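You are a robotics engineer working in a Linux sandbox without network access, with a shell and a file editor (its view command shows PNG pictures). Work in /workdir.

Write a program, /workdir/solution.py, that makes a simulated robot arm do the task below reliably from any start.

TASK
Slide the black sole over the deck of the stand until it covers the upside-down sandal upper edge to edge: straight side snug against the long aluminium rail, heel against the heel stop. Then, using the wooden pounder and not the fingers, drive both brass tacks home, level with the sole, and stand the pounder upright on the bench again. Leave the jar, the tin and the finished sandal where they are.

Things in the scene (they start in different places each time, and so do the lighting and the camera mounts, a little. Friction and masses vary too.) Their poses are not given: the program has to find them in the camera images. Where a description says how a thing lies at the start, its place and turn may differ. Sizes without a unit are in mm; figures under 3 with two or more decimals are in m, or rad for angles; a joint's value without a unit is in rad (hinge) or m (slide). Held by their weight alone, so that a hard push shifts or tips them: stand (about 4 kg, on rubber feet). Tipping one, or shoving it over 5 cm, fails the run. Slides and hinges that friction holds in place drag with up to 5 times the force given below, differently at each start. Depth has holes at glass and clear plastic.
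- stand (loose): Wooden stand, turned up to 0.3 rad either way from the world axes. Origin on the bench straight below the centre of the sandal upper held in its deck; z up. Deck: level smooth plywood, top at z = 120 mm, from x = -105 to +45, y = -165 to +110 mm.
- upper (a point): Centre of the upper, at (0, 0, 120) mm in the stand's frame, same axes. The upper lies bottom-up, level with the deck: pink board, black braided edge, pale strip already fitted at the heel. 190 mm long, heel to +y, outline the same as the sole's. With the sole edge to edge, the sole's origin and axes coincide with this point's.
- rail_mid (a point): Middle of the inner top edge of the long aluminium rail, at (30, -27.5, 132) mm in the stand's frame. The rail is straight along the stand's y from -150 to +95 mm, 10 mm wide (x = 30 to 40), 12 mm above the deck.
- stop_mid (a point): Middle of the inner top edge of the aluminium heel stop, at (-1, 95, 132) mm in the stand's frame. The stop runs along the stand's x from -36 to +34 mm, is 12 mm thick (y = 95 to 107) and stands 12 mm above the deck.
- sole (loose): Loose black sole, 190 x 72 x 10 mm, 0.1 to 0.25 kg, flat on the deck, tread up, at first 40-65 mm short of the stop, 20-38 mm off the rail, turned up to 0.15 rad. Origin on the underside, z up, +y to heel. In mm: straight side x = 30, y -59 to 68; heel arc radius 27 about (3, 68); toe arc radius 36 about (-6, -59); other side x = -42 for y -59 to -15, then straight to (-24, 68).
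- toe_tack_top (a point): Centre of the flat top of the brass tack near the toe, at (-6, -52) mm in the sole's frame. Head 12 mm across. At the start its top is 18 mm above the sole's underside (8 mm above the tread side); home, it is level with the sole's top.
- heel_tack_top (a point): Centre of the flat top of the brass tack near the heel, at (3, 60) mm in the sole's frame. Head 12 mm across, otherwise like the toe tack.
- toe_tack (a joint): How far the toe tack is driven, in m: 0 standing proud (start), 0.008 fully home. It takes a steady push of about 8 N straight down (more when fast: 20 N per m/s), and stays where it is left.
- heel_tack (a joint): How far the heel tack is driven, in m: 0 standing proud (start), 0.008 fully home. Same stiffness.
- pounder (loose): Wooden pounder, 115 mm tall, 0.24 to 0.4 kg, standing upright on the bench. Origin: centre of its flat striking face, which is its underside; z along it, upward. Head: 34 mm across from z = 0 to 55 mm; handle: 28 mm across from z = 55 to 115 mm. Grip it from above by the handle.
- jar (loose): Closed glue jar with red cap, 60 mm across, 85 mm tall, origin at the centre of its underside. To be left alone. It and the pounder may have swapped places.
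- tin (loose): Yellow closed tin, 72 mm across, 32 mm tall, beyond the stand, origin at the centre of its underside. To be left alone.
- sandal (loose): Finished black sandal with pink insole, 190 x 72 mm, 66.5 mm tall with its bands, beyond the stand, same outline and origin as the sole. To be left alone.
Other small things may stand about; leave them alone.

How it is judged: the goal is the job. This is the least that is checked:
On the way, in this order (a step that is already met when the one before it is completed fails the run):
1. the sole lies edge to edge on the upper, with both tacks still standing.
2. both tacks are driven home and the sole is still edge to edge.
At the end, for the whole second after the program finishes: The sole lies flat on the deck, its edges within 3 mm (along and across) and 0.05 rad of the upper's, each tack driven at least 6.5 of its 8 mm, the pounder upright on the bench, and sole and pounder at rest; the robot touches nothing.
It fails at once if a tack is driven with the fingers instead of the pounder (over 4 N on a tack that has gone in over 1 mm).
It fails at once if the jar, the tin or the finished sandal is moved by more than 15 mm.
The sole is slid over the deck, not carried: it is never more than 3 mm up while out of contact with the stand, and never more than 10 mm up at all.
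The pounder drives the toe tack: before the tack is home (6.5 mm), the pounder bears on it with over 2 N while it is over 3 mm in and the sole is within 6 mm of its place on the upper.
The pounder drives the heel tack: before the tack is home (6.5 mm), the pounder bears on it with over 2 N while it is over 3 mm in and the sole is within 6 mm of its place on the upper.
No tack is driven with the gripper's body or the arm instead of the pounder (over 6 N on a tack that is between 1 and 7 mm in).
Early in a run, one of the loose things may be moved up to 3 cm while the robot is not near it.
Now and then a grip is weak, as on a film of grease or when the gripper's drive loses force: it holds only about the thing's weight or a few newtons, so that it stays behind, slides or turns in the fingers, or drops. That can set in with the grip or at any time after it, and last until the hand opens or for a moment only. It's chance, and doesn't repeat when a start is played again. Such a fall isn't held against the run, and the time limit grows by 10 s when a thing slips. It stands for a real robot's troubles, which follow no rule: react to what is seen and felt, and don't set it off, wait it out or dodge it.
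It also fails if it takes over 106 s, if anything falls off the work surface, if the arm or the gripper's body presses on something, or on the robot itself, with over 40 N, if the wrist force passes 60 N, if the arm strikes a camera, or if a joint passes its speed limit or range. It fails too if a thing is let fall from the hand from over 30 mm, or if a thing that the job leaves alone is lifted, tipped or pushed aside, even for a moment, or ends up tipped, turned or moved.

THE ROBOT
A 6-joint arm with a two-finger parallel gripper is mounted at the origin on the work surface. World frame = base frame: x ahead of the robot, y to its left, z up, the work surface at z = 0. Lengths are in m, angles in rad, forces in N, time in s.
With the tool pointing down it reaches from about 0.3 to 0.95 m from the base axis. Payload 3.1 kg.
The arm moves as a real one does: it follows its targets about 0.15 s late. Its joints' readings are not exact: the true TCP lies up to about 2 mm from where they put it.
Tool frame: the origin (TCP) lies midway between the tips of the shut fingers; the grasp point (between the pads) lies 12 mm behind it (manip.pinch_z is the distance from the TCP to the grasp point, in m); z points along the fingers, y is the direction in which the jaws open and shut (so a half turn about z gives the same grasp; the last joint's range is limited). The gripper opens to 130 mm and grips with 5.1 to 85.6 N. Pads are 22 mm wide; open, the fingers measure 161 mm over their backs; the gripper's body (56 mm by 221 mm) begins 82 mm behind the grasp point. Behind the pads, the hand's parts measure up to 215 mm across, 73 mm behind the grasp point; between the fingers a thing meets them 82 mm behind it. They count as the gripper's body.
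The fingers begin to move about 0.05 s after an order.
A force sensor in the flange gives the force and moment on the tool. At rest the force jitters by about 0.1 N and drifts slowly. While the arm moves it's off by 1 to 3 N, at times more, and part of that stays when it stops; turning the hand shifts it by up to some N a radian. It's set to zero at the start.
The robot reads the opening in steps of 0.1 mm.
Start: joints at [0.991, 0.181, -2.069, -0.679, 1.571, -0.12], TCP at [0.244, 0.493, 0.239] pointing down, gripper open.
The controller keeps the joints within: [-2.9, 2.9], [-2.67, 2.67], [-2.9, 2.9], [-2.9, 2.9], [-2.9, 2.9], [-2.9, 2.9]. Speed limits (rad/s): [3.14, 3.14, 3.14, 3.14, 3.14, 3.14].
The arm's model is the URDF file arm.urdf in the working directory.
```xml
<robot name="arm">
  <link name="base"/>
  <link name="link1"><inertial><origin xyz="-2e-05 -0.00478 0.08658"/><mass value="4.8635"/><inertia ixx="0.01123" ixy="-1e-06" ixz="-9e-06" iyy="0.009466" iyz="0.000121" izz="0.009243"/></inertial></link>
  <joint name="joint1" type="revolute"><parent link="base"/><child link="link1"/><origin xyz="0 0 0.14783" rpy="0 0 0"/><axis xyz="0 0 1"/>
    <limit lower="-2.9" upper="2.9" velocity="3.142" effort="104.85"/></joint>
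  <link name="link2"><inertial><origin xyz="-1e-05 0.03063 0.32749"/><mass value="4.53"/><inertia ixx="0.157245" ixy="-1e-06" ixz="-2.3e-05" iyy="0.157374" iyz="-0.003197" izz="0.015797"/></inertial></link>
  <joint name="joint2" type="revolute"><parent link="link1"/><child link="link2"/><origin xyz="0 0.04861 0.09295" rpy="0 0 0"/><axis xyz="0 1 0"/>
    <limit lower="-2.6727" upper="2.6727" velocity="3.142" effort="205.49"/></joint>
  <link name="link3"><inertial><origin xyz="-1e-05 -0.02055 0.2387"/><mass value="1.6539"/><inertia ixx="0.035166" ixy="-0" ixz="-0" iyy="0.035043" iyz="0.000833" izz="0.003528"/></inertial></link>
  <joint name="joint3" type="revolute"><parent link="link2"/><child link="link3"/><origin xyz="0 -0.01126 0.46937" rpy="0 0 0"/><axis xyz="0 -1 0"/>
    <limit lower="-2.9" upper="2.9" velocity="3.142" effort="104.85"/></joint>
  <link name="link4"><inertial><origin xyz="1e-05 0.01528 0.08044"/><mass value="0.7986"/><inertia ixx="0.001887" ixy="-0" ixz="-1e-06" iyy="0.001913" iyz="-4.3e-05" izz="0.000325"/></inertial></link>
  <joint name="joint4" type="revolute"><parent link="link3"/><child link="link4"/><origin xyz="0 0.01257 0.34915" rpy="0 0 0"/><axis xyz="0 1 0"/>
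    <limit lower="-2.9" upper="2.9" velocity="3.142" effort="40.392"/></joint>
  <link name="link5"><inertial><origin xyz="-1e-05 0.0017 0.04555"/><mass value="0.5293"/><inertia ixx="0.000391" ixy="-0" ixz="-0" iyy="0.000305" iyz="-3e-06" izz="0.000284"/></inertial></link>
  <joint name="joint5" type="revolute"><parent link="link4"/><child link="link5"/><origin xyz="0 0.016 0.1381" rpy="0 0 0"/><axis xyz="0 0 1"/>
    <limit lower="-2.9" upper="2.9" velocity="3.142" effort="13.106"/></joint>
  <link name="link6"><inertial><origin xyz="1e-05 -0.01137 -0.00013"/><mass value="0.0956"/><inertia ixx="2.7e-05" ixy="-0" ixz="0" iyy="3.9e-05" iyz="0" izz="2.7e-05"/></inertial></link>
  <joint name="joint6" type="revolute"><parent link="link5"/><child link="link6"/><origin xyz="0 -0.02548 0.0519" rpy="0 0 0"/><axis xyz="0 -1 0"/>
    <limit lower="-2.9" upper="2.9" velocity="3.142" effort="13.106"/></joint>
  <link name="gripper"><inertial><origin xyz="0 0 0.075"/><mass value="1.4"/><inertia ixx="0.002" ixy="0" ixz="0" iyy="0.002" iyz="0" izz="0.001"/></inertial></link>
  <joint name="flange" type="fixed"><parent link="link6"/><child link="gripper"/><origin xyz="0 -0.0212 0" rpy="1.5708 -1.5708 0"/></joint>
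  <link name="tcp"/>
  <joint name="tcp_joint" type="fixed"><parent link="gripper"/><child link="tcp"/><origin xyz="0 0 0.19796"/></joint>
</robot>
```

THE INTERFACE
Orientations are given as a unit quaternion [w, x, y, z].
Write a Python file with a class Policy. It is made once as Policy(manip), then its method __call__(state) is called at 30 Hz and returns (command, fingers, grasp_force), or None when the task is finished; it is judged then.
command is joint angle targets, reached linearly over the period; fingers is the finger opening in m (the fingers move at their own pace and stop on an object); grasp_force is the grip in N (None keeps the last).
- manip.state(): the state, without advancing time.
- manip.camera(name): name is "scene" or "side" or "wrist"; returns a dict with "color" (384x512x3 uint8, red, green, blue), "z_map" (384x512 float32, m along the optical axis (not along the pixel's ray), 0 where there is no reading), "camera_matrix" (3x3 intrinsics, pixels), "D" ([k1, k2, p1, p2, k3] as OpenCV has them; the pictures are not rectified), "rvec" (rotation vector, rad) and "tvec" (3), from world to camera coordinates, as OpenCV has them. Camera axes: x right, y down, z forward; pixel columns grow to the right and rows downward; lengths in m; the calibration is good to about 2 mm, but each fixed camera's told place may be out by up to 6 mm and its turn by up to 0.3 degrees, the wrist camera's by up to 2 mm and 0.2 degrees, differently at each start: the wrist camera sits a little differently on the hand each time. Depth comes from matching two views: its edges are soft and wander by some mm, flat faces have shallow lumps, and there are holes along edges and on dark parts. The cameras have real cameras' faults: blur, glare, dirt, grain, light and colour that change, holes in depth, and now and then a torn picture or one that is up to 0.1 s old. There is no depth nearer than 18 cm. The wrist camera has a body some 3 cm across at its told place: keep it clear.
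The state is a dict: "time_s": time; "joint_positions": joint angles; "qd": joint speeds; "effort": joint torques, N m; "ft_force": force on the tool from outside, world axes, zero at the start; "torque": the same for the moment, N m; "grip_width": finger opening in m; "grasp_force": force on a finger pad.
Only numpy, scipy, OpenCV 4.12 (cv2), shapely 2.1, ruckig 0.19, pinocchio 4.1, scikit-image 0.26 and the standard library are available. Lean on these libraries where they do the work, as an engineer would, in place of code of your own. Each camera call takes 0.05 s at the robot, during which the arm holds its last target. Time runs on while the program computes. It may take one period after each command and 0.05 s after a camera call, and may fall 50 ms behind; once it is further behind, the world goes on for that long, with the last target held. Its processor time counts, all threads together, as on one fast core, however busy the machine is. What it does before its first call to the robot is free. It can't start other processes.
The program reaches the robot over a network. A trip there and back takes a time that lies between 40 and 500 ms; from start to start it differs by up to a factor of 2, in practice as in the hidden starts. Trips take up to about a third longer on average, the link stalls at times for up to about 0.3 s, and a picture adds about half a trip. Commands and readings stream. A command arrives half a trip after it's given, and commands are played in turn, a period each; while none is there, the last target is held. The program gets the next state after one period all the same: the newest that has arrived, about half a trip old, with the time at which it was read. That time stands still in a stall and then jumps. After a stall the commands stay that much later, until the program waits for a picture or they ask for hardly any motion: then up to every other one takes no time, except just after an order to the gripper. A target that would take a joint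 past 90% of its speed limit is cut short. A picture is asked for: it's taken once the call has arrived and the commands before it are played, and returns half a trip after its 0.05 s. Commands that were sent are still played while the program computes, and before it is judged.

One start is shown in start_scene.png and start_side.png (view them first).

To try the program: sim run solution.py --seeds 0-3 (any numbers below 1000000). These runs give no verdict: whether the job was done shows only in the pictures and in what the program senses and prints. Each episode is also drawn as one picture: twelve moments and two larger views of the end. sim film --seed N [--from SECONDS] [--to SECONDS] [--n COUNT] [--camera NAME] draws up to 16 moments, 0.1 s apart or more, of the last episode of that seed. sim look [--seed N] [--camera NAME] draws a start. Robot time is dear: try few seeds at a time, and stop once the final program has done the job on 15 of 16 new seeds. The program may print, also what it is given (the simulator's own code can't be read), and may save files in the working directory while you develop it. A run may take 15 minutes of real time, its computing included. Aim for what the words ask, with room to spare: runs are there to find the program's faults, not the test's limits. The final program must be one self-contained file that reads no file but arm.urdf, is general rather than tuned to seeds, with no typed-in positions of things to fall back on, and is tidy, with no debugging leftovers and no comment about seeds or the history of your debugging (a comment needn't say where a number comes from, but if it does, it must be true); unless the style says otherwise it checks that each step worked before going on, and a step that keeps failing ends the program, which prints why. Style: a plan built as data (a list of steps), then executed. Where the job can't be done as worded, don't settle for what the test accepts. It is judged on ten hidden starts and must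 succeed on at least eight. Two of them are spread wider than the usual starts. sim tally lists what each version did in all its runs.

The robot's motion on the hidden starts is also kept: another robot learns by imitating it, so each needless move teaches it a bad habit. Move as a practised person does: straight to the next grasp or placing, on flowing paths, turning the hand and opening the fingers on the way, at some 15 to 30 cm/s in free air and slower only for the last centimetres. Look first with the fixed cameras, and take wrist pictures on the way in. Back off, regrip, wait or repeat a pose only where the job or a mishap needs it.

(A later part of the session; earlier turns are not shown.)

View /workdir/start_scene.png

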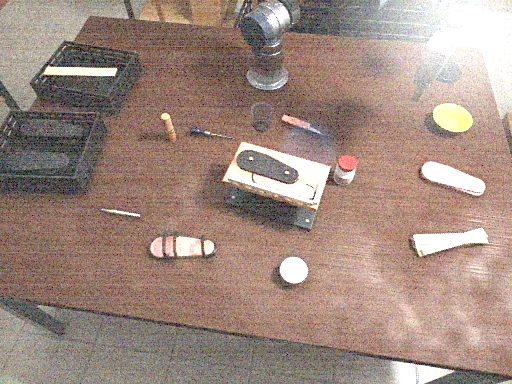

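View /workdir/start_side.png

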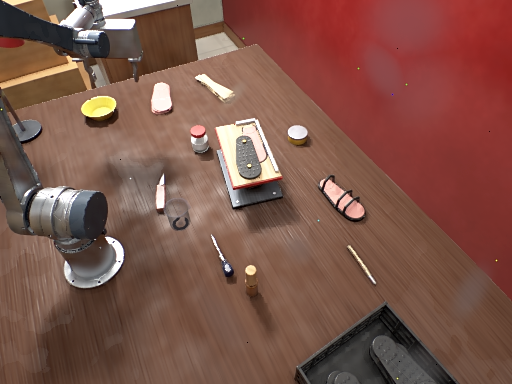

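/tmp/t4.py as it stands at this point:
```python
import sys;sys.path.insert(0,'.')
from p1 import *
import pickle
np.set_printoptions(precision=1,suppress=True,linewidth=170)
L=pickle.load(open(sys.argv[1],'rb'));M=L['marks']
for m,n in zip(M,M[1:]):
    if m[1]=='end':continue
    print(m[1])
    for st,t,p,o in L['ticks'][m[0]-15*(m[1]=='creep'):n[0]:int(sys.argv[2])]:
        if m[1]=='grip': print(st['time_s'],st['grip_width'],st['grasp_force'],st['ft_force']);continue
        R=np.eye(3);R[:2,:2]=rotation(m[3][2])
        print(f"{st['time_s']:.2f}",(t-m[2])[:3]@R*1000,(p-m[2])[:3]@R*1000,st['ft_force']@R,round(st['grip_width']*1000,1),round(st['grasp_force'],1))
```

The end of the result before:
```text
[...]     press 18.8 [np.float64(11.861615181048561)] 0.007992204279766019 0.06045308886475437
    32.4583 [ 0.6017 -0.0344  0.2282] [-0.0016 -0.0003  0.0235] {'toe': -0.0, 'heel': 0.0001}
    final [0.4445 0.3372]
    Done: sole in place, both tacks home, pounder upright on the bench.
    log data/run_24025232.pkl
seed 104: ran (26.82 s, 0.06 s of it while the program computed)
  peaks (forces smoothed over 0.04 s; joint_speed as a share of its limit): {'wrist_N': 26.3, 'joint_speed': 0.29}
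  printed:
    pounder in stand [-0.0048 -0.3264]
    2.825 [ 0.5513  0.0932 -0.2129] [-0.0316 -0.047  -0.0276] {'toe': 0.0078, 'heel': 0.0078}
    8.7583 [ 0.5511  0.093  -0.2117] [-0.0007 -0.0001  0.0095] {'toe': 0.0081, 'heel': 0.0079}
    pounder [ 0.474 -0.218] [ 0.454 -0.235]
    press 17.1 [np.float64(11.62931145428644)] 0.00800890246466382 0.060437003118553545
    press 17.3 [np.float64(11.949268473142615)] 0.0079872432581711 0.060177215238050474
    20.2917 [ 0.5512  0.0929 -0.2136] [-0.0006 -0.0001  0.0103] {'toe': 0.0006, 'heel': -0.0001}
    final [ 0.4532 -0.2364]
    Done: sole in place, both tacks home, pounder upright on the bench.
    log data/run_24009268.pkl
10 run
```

```bash
cd /workdir; for f in 23921255 23975996; do python3 /tmp/t4.py data/run_$f.pkl 2 | awk '/creep/{n++} n==2'; done; for f in 23965684 24025232; do python3 /tmp/t4.py data/run_$f.pkl 2 | awk '/creep/{n++} n==1'; done;  python3 /tmp/t4.py data/run_24025232.pkl 2 | awk '/creep/{n++} n==3' | head -24
```

```text
creep
12.47 [-21.5 -26.    0. ] [-33.5 -37.5   5.8] [-2.2 -1.3 -0. ] 103.2 0.0
12.54 [-17.6 -22.5   0. ] [-32.4 -36.7   3.1] [-1.6 -2.1  0.8] 103.2 0.0
12.61 [-13.7 -18.9   0. ] [-32.  -34.6   0.7] [-2.8 -2.  -0.6] 103.2 0.0
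12.67 [-10.1 -15.6   0. ] [-29.7 -32.5  -0. ] [-2.6 -1.9 -0.5] 103.2 0.0
12.74 [ -7.3 -13.1   0. ] [-25.  -29.5   0.3] [-2.7 -1.7  0.2] 103.2 0.1
12.81 [ -5.7 -11.6   0. ] [-21.  -26.2   0.4] [-3.2 -2.3  0.3] 103.2 0.3
12.88 [ -5.1 -11.1   0. ] [-17.2 -22.7   0.3] [-2.6 -3.   0.8] 103.2 0.4
12.94 [ -5. -11.   0.] [-13.4 -19.3   0.3] [-3.  -2.3  1.3] 103.2 0.4
13.01 [ -4.5 -10.7   0. ] [-10.3 -16.2   0.3] [-3.3 -2.8  0.7] 103.2 0.4
13.07 [ -3.9 -10.3   0. ] [ -7.9 -13.9   0.2] [-2.9 -2.4  1.4] 103.2 0.4
13.14 [ -3.4 -10.    0. ] [ -6.4 -12.5   0.2] [-2.4 -2.6  1. ] 103.2 0.5
13.21 [-2.9 -9.7  0. ] [ -5.6 -11.7   0.2] [-2.6 -3.1  1. ] 103.2 0.5
13.28 [-2.3 -9.3  0. ] [ -5.  -11.2   0.1] [-2.7 -2.2  1.2] 103.2 0.6
13.28 [-2.3 -9.3  0. ] [ -5.  -11.2   0.1] [-2.7 -2.2  1.2] 103.2 0.6
13.41 [-2.1 -9.2  0. ] [ -3.9 -10.4   0.1] [-2.9 -2.5  1.4] 103.2 0.6
13.47 [-1.5 -8.8  0. ] [ -3.4 -10.1   0.1] [-3.1 -2.4  1.8] 103.2 0.6
13.54 [-1.  -8.5  0. ] [-3.1 -9.9  0. ] [-3.1 -2.5  1.6] 103.2 0.6
13.61 [-0.5 -8.2  0. ] [-2.8 -9.7  0. ] [-3.  -2.7  1.3] 103.2 0.6
13.68 [ 0.1 -7.8  0. ] [-2.5 -9.4 -0. ] [-3.  -2.   1.6] 103.2 0.6
13.74 [ 0.6 -7.5  0. ] [-2.  -9.2  0. ] [-3.  -2.8  1.4] 103.2 0.6
13.81 [ 1.1 -7.2  0. ] [-1.6 -8.9  0. ] [-2.6 -2.5  1.8] 103.2 0.6
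13.88 [ 1.7 -6.8  0. ] [-1.1 -8.6 -0. ] [-2.7 -2.7  1.4] 103.2 0.6
13.94 [ 2.2 -6.5  0. ] [-0.6 -8.3 -0. ] [-4.  -2.9  2.1] 103.2 1.1
14.01 [ 2.7 -6.2  0. ] [-0.2 -7.9 -0.1] [-4.1 -2.7  1.6] 103.2 1.0
14.07 [ 3.3 -5.8  0. ] [ 0.2 -7.5 -0.2] [-3.4 -3.   1.4] 103.2 0.8
14.14 [ 3.8 -5.5  0. ] [ 0.6 -7.4 -0.2] [-6.7 -4.4  3.3] 103.2 2.0
14.19 [ 1.2 -4.9  0. ] [ 0.7 -7.2 -0.4] [-9.2 -5.   5.2] 103.1 3.1
14.27 [ 1.2 -4.3  0. ] [ 0.9 -7.2 -0.4] [-13.5  -6.5   9.2] 103.1 5.0
14.32 [ 1.2 -3.7  0. ] [ 1.  -7.2 -0.5] [-16.2  -7.   11.3] 103.1 6.3
creep
11.93 [-22.9 -23.5   0. ] [-31.2 -30.4  12.9] [ 1.2 -0.5  0.5] 103.2 0.0
12.00 [-19.  -20.8   0. ] [-31.1 -30.1   8.1] [0.7 0.5 0.3] 103.2 0.0
12.07 [-14.7 -17.9   0. ] [-30.3 -30.    4.7] [ 0.5 -0.1  0. ] 103.2 0.0
12.13 [-10.7 -15.    0. ] [-29.9 -28.8   1.8] [-0.6  0.1 -0. ] 103.2 0.0
12.19 [ -7.6 -12.8   0. ] [-28.6 -27.1   0.1] [ 0.3  0.1 -0.5] 103.2 0.0
12.27 [ -5.8 -11.6   0. ] [-24.1 -24.8   0.2] [-0.4  1.5  0.2] 103.2 0.9
12.32 [ -5.1 -11.1   0. ] [-20.4 -22.5   0.3] [1.  0.1 0.1] 103.2 0.3
12.40 [ -5. -11.   0.] [-15.9 -19.3   0.3] [ 0.2 -0.1  0.3] 103.2 0.3
12.47 [ -4.5 -10.7   0. ] [-12.2 -16.5   0.2] [ 0.3  0.4 -0.1] 103.2 0.3
12.51 [ -3.9 -10.3   0. ] [-10.2 -15.    0.2] [0.5 0.2 0.4] 103.2 0.3
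12.58 [ -3.4 -10.    0. ] [ -7.6 -13.    0.2] [0.3 0.  0.6] 103.2 0.4
12.66 [-2.9 -9.7  0. ] [ -6.1 -11.8   0.2] [ 0.6 -0.6  1.1] 103.2 0.4
12.72 [-2.3 -9.3  0. ] [ -5.3 -11.4   0.2] [-0.1 -0.6  0.9] 103.2 0.4
12.80 [-1.8 -9.   0. ] [ -4.7 -10.9   0.1] [-0.2 -0.6  1.1] 103.2 0.5
12.86 [-1.3 -8.7  0. ] [ -4.2 -10.6   0.1] [ 0.1 -0.4  1. ] 103.2 0.5
12.93 [-0.7 -8.3  0. ] [ -3.6 -10.2   0.1] [-0.2 -0.5  1. ] 103.2 0.5
13.00 [-0.2 -8.   0. ] [-3.  -9.9  0.1] [ 0.1 -0.1  0.8] 103.2 0.5
13.06 [ 0.3 -7.7  0. ] [-2.5 -9.6  0.1] [-0.1 -0.4  0.6] 103.2 0.5
13.12 [ 0.9 -7.3  0. ] [-2.  -9.2  0. ] [-0.3 -0.6  1.5] 103.2 0.5
13.20 [ 1.4 -7.   0. ] [-1.4 -8.8  0.1] [-0.3 -0.6  1.4] 103.2 0.5
13.27 [ 1.9 -6.7  0. ] [-0.9 -8.5  0. ] [-0.2 -0.7  1.2] 103.2 0.5
13.32 [ 2.5 -6.3  0. ] [-0.5 -8.3 -0. ] [-0.8 -0.9  1.6] 103.2 0.9
13.40 [ 0.2 -5.9  0. ] [-0.3 -8.2 -0.1] [-5.6 -2.8  5.5] 103.2 2.9
13.47 [ 0.2 -5.3  0. ] [-0.1 -8.2 -0.2] [-9.8 -3.8  8.3] 103.2 4.5
13.53 [ 0.2 -4.7  0. ] [ 0.  -8.2 -0.2] [-12.6  -4.7  10.6] 103.2 6.0
13.60 [ 0.2 -4.1  0. ] [ 0.1 -8.1 -0.3] [-16.6  -5.2  13.8] 103.2 7.7
13.67 [ 0.2 -3.5  0. ] [ 0.1 -8.1 -0.3] [-16.5  -6.2  14. ] 103.2 7.7
creep
5.26 [-10.7 -31.5   0. ] [-20.4 -56.1  -0.5] [-3.2 -0.7 -0.5] 103.2 0.0
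5.33 [ -9.3 -26.3   0. ] [-18.2 -52.5  -0.4] [-3.  -0.5  0. ] 103.2 0.0
5.38 [ -7.9 -21.3   0. ] [-16.2 -48.9  -0.1] [-2.9 -1.3 -0.4] 103.2 0.4
5.45 [ -6.6 -16.8   0. ] [-14.1 -44.1   0.3] [-2.3 -0.3  0.4] 103.2 0.3
5.53 [ -5.7 -13.5   0. ] [-12.4 -38.4   0.3] [-3.2 -0.6 -0.2] 103.2 0.3
5.59 [ -5.2 -11.7   0. ] [-10.9 -33.3   0.3] [-2.8 -1.3 -0.2] 103.2 0.3
5.65 [ -5.  -11.1   0. ] [ -9.7 -28.8   0.3] [-3.2 -0.1  0.4] 103.2 0.2
5.72 [ -5. -11.   0.] [ -8.1 -23.3   0.3] [-2.6 -0.3  0. ] 103.2 0.2
5.79 [ -4.5 -10.7   0. ] [ -7.  -18.9   0.3] [-2.6 -0.3  0.3] 103.2 0.2
5.85 [ -3.9 -10.3   0. ] [ -6.2 -15.7   0.2] [-2.8  0.1  0.6] 103.2 0.3
5.92 [ -3.4 -10.    0. ] [ -5.6 -13.    0.2] [-2.2  0.5 -0.1] 103.2 0.3
5.99 [-2.9 -9.7  0. ] [ -5.3 -10.9   0.2] [-3.   0.2  0.7] 103.2 0.3
6.05 [-2.3 -9.3  0. ] [ -5.  -10.1   0.2] [-3.4  0.2  1.1] 103.2 0.3
6.12 [-1.8 -9.   0. ] [-4.5 -9.9  0.1] [-3.5 -0.1  1.4] 103.2 0.5
6.17 [-1.3 -8.7  0. ] [-4.2 -9.9  0.1] [-3.8  0.1  1.3] 103.2 0.5
6.25 [-0.7 -8.3  0. ] [-3.6 -9.8  0.1] [-3.5  0.   1.4] 103.2 0.5
6.33 [-0.2 -8.   0. ] [-3.  -9.6  0.1] [-3.9  0.1  1.4] 103.2 0.5
6.39 [ 0.3 -7.7  0. ] [-2.5 -9.4  0.1] [-4.   0.3  1.1] 103.2 0.5
6.45 [ 0.9 -7.3  0. ] [-2.  -9.2  0. ] [-4.  -0.   0.9] 103.2 0.5
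6.52 [ 1.4 -7.   0. ] [-1.4 -9.   0. ] [-4.3 -0.3  1.5] 103.2 0.5
6.57 [ 1.9 -6.7  0. ] [-1.1 -8.9  0. ] [-5.7 -0.4  2.7] 103.2 1.2
6.64 [-0.4 -6.1  0. ] [-0.8 -8.7 -0.1] [-7.7 -0.3  4.4] 103.2 2.3
6.72 [-0.4 -5.5  0. ] [-0.5 -8.4 -0.2] [-10.4  -0.5   6.8] 103.2 3.5
6.78 [-0.4 -4.9  0. ] [-0.3 -8.  -0.3] [-12.3  -1.3   7.6] 103.2 4.3
6.86 [-0.4 -4.3  0. ] [-0.1 -7.9 -0.4] [-13.5  -0.5   8.4] 103.2 5.0
6.92 [-0.4 -3.7  0. ] [-0.1 -7.8 -0.4] [-13.5  -0.9   8.6] 103.2 5.0
6.98 [-0.4 -3.1  0. ] [-0.2 -7.7 -0.4] [-12.4  -1.8   7.2] 103.2 4.6
7.06 [-0.4 -2.5  0. ] [-0.1 -7.6 -0.4] [-11.2  -3.2   5.5] 103.2 4.1
7.12 [-0.4 -1.9  0. ] [-0.2 -7.3 -0.5] [-9.8 -3.1  4.5] 103.2 3.7
7.19 [-0.4 -1.3  0. ] [-0.2 -6.8 -0.4] [-9.2 -2.7  4.2] 103.2 3.4
7.26 [-0.4 -0.7  0. ] [-0.3 -6.2 -0.5] [-8.8 -3.   3.9] 103.2 3.1
7.33 [-0.4 -0.1  0. ] [-0.3 -5.6 -0.4] [-8.  -2.6  3.7] 103.2 2.9
7.39 [-0.4  0.5  0. ] [-0.3 -4.9 -0.4] [-7.6 -1.9  3.3] 103.2 2.6
7.46 [-0.4  1.1  0. ] [-0.4 -4.3 -0.4] [-7.1 -2.2  2.7] 103.2 2.3
7.53 [-0.4  1.7  0. ] [-0.4 -3.5 -0.4] [-6.2 -1.8  2.6] 103.2 2.1
7.58 [-0.4  2.3  0. ] [-0.5 -2.8 -0.4] [-5.4 -1.8  2.6] 103.2 1.8
7.64 [-0.4  2.9  0. ] [-0.6 -1.7 -0.4] [-5.1 -1.8  2.1] 103.2 1.5
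7.72 [-0.4  3.5  0. ] [-0.6 -0.4 -0.3] [-4.7 -1.   1.3] 103.2 1.4
7.78 [-0.4  4.1  0. ] [-0.7  0.4 -0.3] [-5.  -1.4  1.1] 103.2 1.3
7.85 [-0.4  4.7  0. ] [-0.7  1.3 -0.2] [-4.7 -0.9  0.9] 103.2 1.1
7.92 [-0.4  5.3  0. ] [-0.7  2.  -0.2] [-4.7 -2.7  0.9] 103.2 1.6
7.98 [-0.4  5.9  0. ] [-0.7  2.2 -0.2] [-4.1 -4.3  1. ] 103.2 2.2
8.05 [-0.4  6.5  0. ] [-0.7  2.4 -0.2] [-4.1 -5.3  0.6] 103.2 2.7
creep
5.47 [-19.6 -28.2   0. ] [-39.7 -50.   -0.6] [-1.4 -1.5 -0.6] 103.2 0.2
5.54 [-16.2 -24.2   0. ] [-35.8 -46.5  -0.3] [-1.  -1.1 -0.2] 103.2 0.2
5.61 [-12.7 -20.1   0. ] [-31.9 -42.8   0.2] [-1.2 -1.  -0.2] 103.2 0.2
5.61 [ -9.5 -16.4   0. ] [-31.9 -42.8   0.2] [-1.2 -1.  -0.2] 103.2 0.2
5.61 [ -7.1 -13.5   0. ] [-31.9 -42.8   0.2] [-1.2 -1.  -0.2] 103.2 0.2
5.61 [ -5.6 -11.7   0. ] [-31.9 -42.8   0.2] [-1.2 -1.  -0.2] 103.2 0.2
5.86 [ -5.1 -11.1   0. ] [-19.7 -27.9   0.2] [-1.2 -0.8  0.2] 103.2 0.2
5.94 [ -5. -11.   0.] [-17.5 -24.8   0.1] [-1.1 -0.7  0.2] 103.2 0.0
6.01 [ -4.5 -10.7   0. ] [-17.4 -25.    0.1] [-1.7 -0.7 -0.2] 103.2 0.3
6.05 [ -3.9 -10.3   0. ] [-17.  -25.1   0. ] [-2.  -1.1  0.7] 103.2 0.3
6.14 [ -3.4 -10.    0. ] [-14.1 -22.3   0.1] [-1.3 -1.4  0.4] 103.2 0.3
6.21 [-2.9 -9.7  0. ] [-11.3 -19.1   0.1] [-1.5 -1.5  0.6] 103.2 0.2
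6.28 [-2.3 -9.3  0. ] [ -8.9 -16.1   0.1] [-1.7 -1.3  0.6] 103.2 0.2
6.34 [-1.8 -9.   0. ] [ -6.9 -13.5   0. ] [-0.8 -1.4 -0.8] 103.2 0.2
6.40 [-1.3 -8.7  0. ] [ -5.6 -11.6   0.1] [-1.2 -1.5 -0. ] 103.2 0.2
6.47 [-0.7 -8.3  0. ] [ -4.5 -10.    0. ] [-0.7 -0.7  0.1] 103.2 0.2
6.54 [-0.2 -8.   0. ] [-4.2 -9.9 -0. ] [-1.7 -1.1  0.1] 103.2 0.3
6.61 [ 0.3 -7.7  0. ] [-3.7 -9.8 -0. ] [-1.8 -1.4  0.2] 103.2 0.3
6.67 [ 0.9 -7.3  0. ] [-3.3 -9.7 -0. ] [-1.7 -1.3  0.2] 103.2 0.3
6.74 [ 1.4 -7.   0. ] [-2.9 -9.7 -0. ] [-1.9 -1.6  0.2] 103.2 0.3
6.80 [ 1.9 -6.7  0. ] [-2.5 -9.7  0. ] [-1.9 -1.3  0.3] 103.2 0.3
6.88 [ 2.5 -6.3  0. ] [-2.1 -9.7 -0. ] [-1.6 -0.8  0.3] 103.2 0.3
6.94 [ 3. -6.  0.] [-1.7 -9.7  0. ] [-1.6 -1.1 -0.2] 103.2 0.3
7.01 [ 3.5 -5.7  0. ] [-1.2 -9.5 -0. ] [-1.2 -1.7 -0.2] 103.2 0.3
7.06 [ 4.1 -5.3  0. ] [-0.7 -9.   0. ] [-1.4 -1.2  0.1] 103.2 0.2
7.14 [ 4.6 -5.   0. ] [ 0.  -8.4 -0. ] [-3.  -1.8  0.8] 103.2 0.7
7.20 [ 5.1 -4.7  0. ] [ 0.4 -7.9 -0.1] [-4.  -1.9  1.3] 103.2 1.3
7.27 [ 0.9 -4.1  0. ] [ 0.6 -7.7 -0.2] [-6.4 -2.6  2.6] 103.2 2.3
7.34 [ 0.9 -3.5  0. ] [ 0.8 -7.6 -0.3] [-9.  -3.1  3.9] 103.2 3.3
7.41 [ 0.9 -2.9  0. ] [ 1.  -7.5 -0.4] [-10.6  -3.3   5.3] 103.2 4.2
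7.47 [ 0.9 -2.3  0. ] [ 1.2 -7.4 -0.4] [-12.6  -3.3   6.4] 103.2 5.3
7.54 [ 0.9 -1.7  0. ] [ 1.3 -7.3 -0.5] [-14.9  -3.1   8.4] 103.2 6.2
7.61 [ 0.9 -1.1  0. ] [ 1.5 -7.2 -0.6] [-16.6  -3.6   9.3] 103.2 7.4
7.67 [ 0.9 -0.5  0. ] [ 1.5 -7.1 -0.6] [-15.5  -3.    8.5] 103.2 7.0
7.72 [0.9 0.1 0. ] [ 1.4 -7.1 -0.6] [-13.4  -4.1   8.2] 103.2 6.1
7.81 [0.9 0.7 0. ] [ 1.2 -6.7 -0.7] [-9.  -4.2  5.6] 103.2 4.2
7.86 [0.9 1.3 0. ] [ 1.2 -6.3 -0.7] [-8.  -3.5  4.9] 103.2 3.9
7.93 [0.9 1.9 0. ] [ 1.1 -5.5 -0.7] [-7.4 -3.9  4.7] 103.2 3.6
8.00 [0.9 2.5 0. ] [ 1.1 -4.9 -0.6] [-7.  -3.8  4.8] 103.2 3.5
8.07 [0.9 3.1 0. ] [ 1.1 -4.2 -0.7] [-7.1 -4.   4.8] 103.2 3.5
8.12 [0.9 3.7 0. ] [ 1.1 -3.7 -0.7] [-7.2 -3.8  4.6] 103.2 3.5
8.21 [0.9 4.3 0. ] [ 1.1 -2.9 -0.7] [-7.2 -4.2  4.8] 103.2 3.4
8.27 [0.9 4.9 0. ] [ 1.1 -2.4 -0.7] [-7.  -3.9  4.8] 103.2 3.4
8.34 [0.9 5.5 0. ] [ 1.1 -1.7 -0.7] [-7.1 -3.6  4.7] 103.2 3.4
8.41 [0.9 6.1 0. ] [ 1.1 -1.1 -0.7] [-7.  -3.3  4.9] 103.2 3.4
8.47 [0.9 6.7 0. ] [ 1.1 -0.5 -0.7] [-7.2 -3.9  5. ] 103.2 3.4
8.54 [0.9 7.3 0. ] [ 1.1  0.1 -0.7] [-7.  -3.4  4.8] 103.2 3.4
8.61 [0.9 7.9 0. ] [ 1.1  0.7 -0.7] [-7.1 -4.   4.7] 103.2 3.4
8.68 [0.9 8.5 0. ] [ 1.1  1.3 -0.7] [-6.9 -3.5  4.4] 103.2 3.3
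8.74 [0.9 9.1 0. ] [ 1.1  2.  -0.7] [-6.7 -3.7  4.8] 103.2 3.3
8.81 [0.9 9.7 0. ] [ 1.1  2.3 -0.7] [-6.7 -5.5  3.6] 103.2 3.7
8.88 [ 0.9 10.3  0. ] [ 1.1  2.5 -0.6] [-6.1 -7.5  3. ] 103.2 4.1
creep
18.45 [  6.7 112.2 -12.2] [  5.5 112.5  -5.7] [ 0.1 -1.4  9.4] 27.2 55.0
18.52 [  6.7 112.2 -13. ] [  5.5 112.5  -5.9] [ 0.2 -1.4  9.8] 27.2 55.0
18.58 [  6.7 112.2 -13.8] [  5.5 112.5  -6.1] [ 0.4 -1.4  9.8] 27.2 55.0
18.64 [  6.7 112.2 -14.6] [  5.5 112.5  -6.5] [-0.2 -1.4  9.7] 27.2 55.0
18.71 [  6.7 112.2 -15.5] [  5.5 112.5  -6.9] [ 0.1 -1.1  9.8] 27.2 55.0
18.77 [  6.7 112.2 -16.3] [  5.6 112.5  -7.1] [-0.9 -0.7  9.8] 27.2 55.0
18.85 [  6.7 112.2 -17.1] [  5.8 112.6  -7.8] [-1.7 -0.9 10. ] 27.2 55.0
18.91 [  6.7 112.2 -17.9] [  6.2 112.6  -8. ] [-3.2 -0.3 14.5] 27.2 55.0
18.98 [  6.7 112.2 -17.6] [  6.5 112.7  -8. ] [-4.4 -0.5 17.4] 27.2 55.0
19.05 [  6.7 112.2 -16. ] [  6.7 112.7  -8.1] [-5.3 -0.3 20.2] 27.2 55.0
19.12 [  6.7 112.2 -11.7] [  7.  112.7  -8.1] [-6.   0.1 22.7] 27.2 55.0
19.17 [  6.7 112.2  -4.6] [  7.1 112.7  -8.1] [-6.   0.5 24.7] 27.2 55.0
19.24 [  6.7 111.7   4.4] [  7.4 112.7  -8.2] [-6.5  0.5 28. ] 27.2 55.0
19.32 [  6.5 108.6  12.7] [  7.1 113.   -9.2] [-3.  -0.4 23.9] 27.6 15.0
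19.38 [  6.  100.6  18.4] [  7.3 113.   -9.1] [-3.9 -0.2 24.3] 27.6 15.0
19.45 [ 5.2 87.1 21.2] [  7.4 113.   -9.1] [-3.9 -0.2 23.1] 27.6 15.0
19.51 [ 4.2 69.9 22. ] [  7.5 113.   -9.1] [-3.9 -0.4 21.3] 27.6 15.0
19.58 [ 5.3 85.  11.1] [  6.4 113.   -8.8] [ 0.1 -2.2  3.1] 27.6 15.0
19.65 [  7.  109.8  -6.7] [  4.  113.6  -7.3] [-2.2 -0.3 -5.7] 27.6 15.0
```

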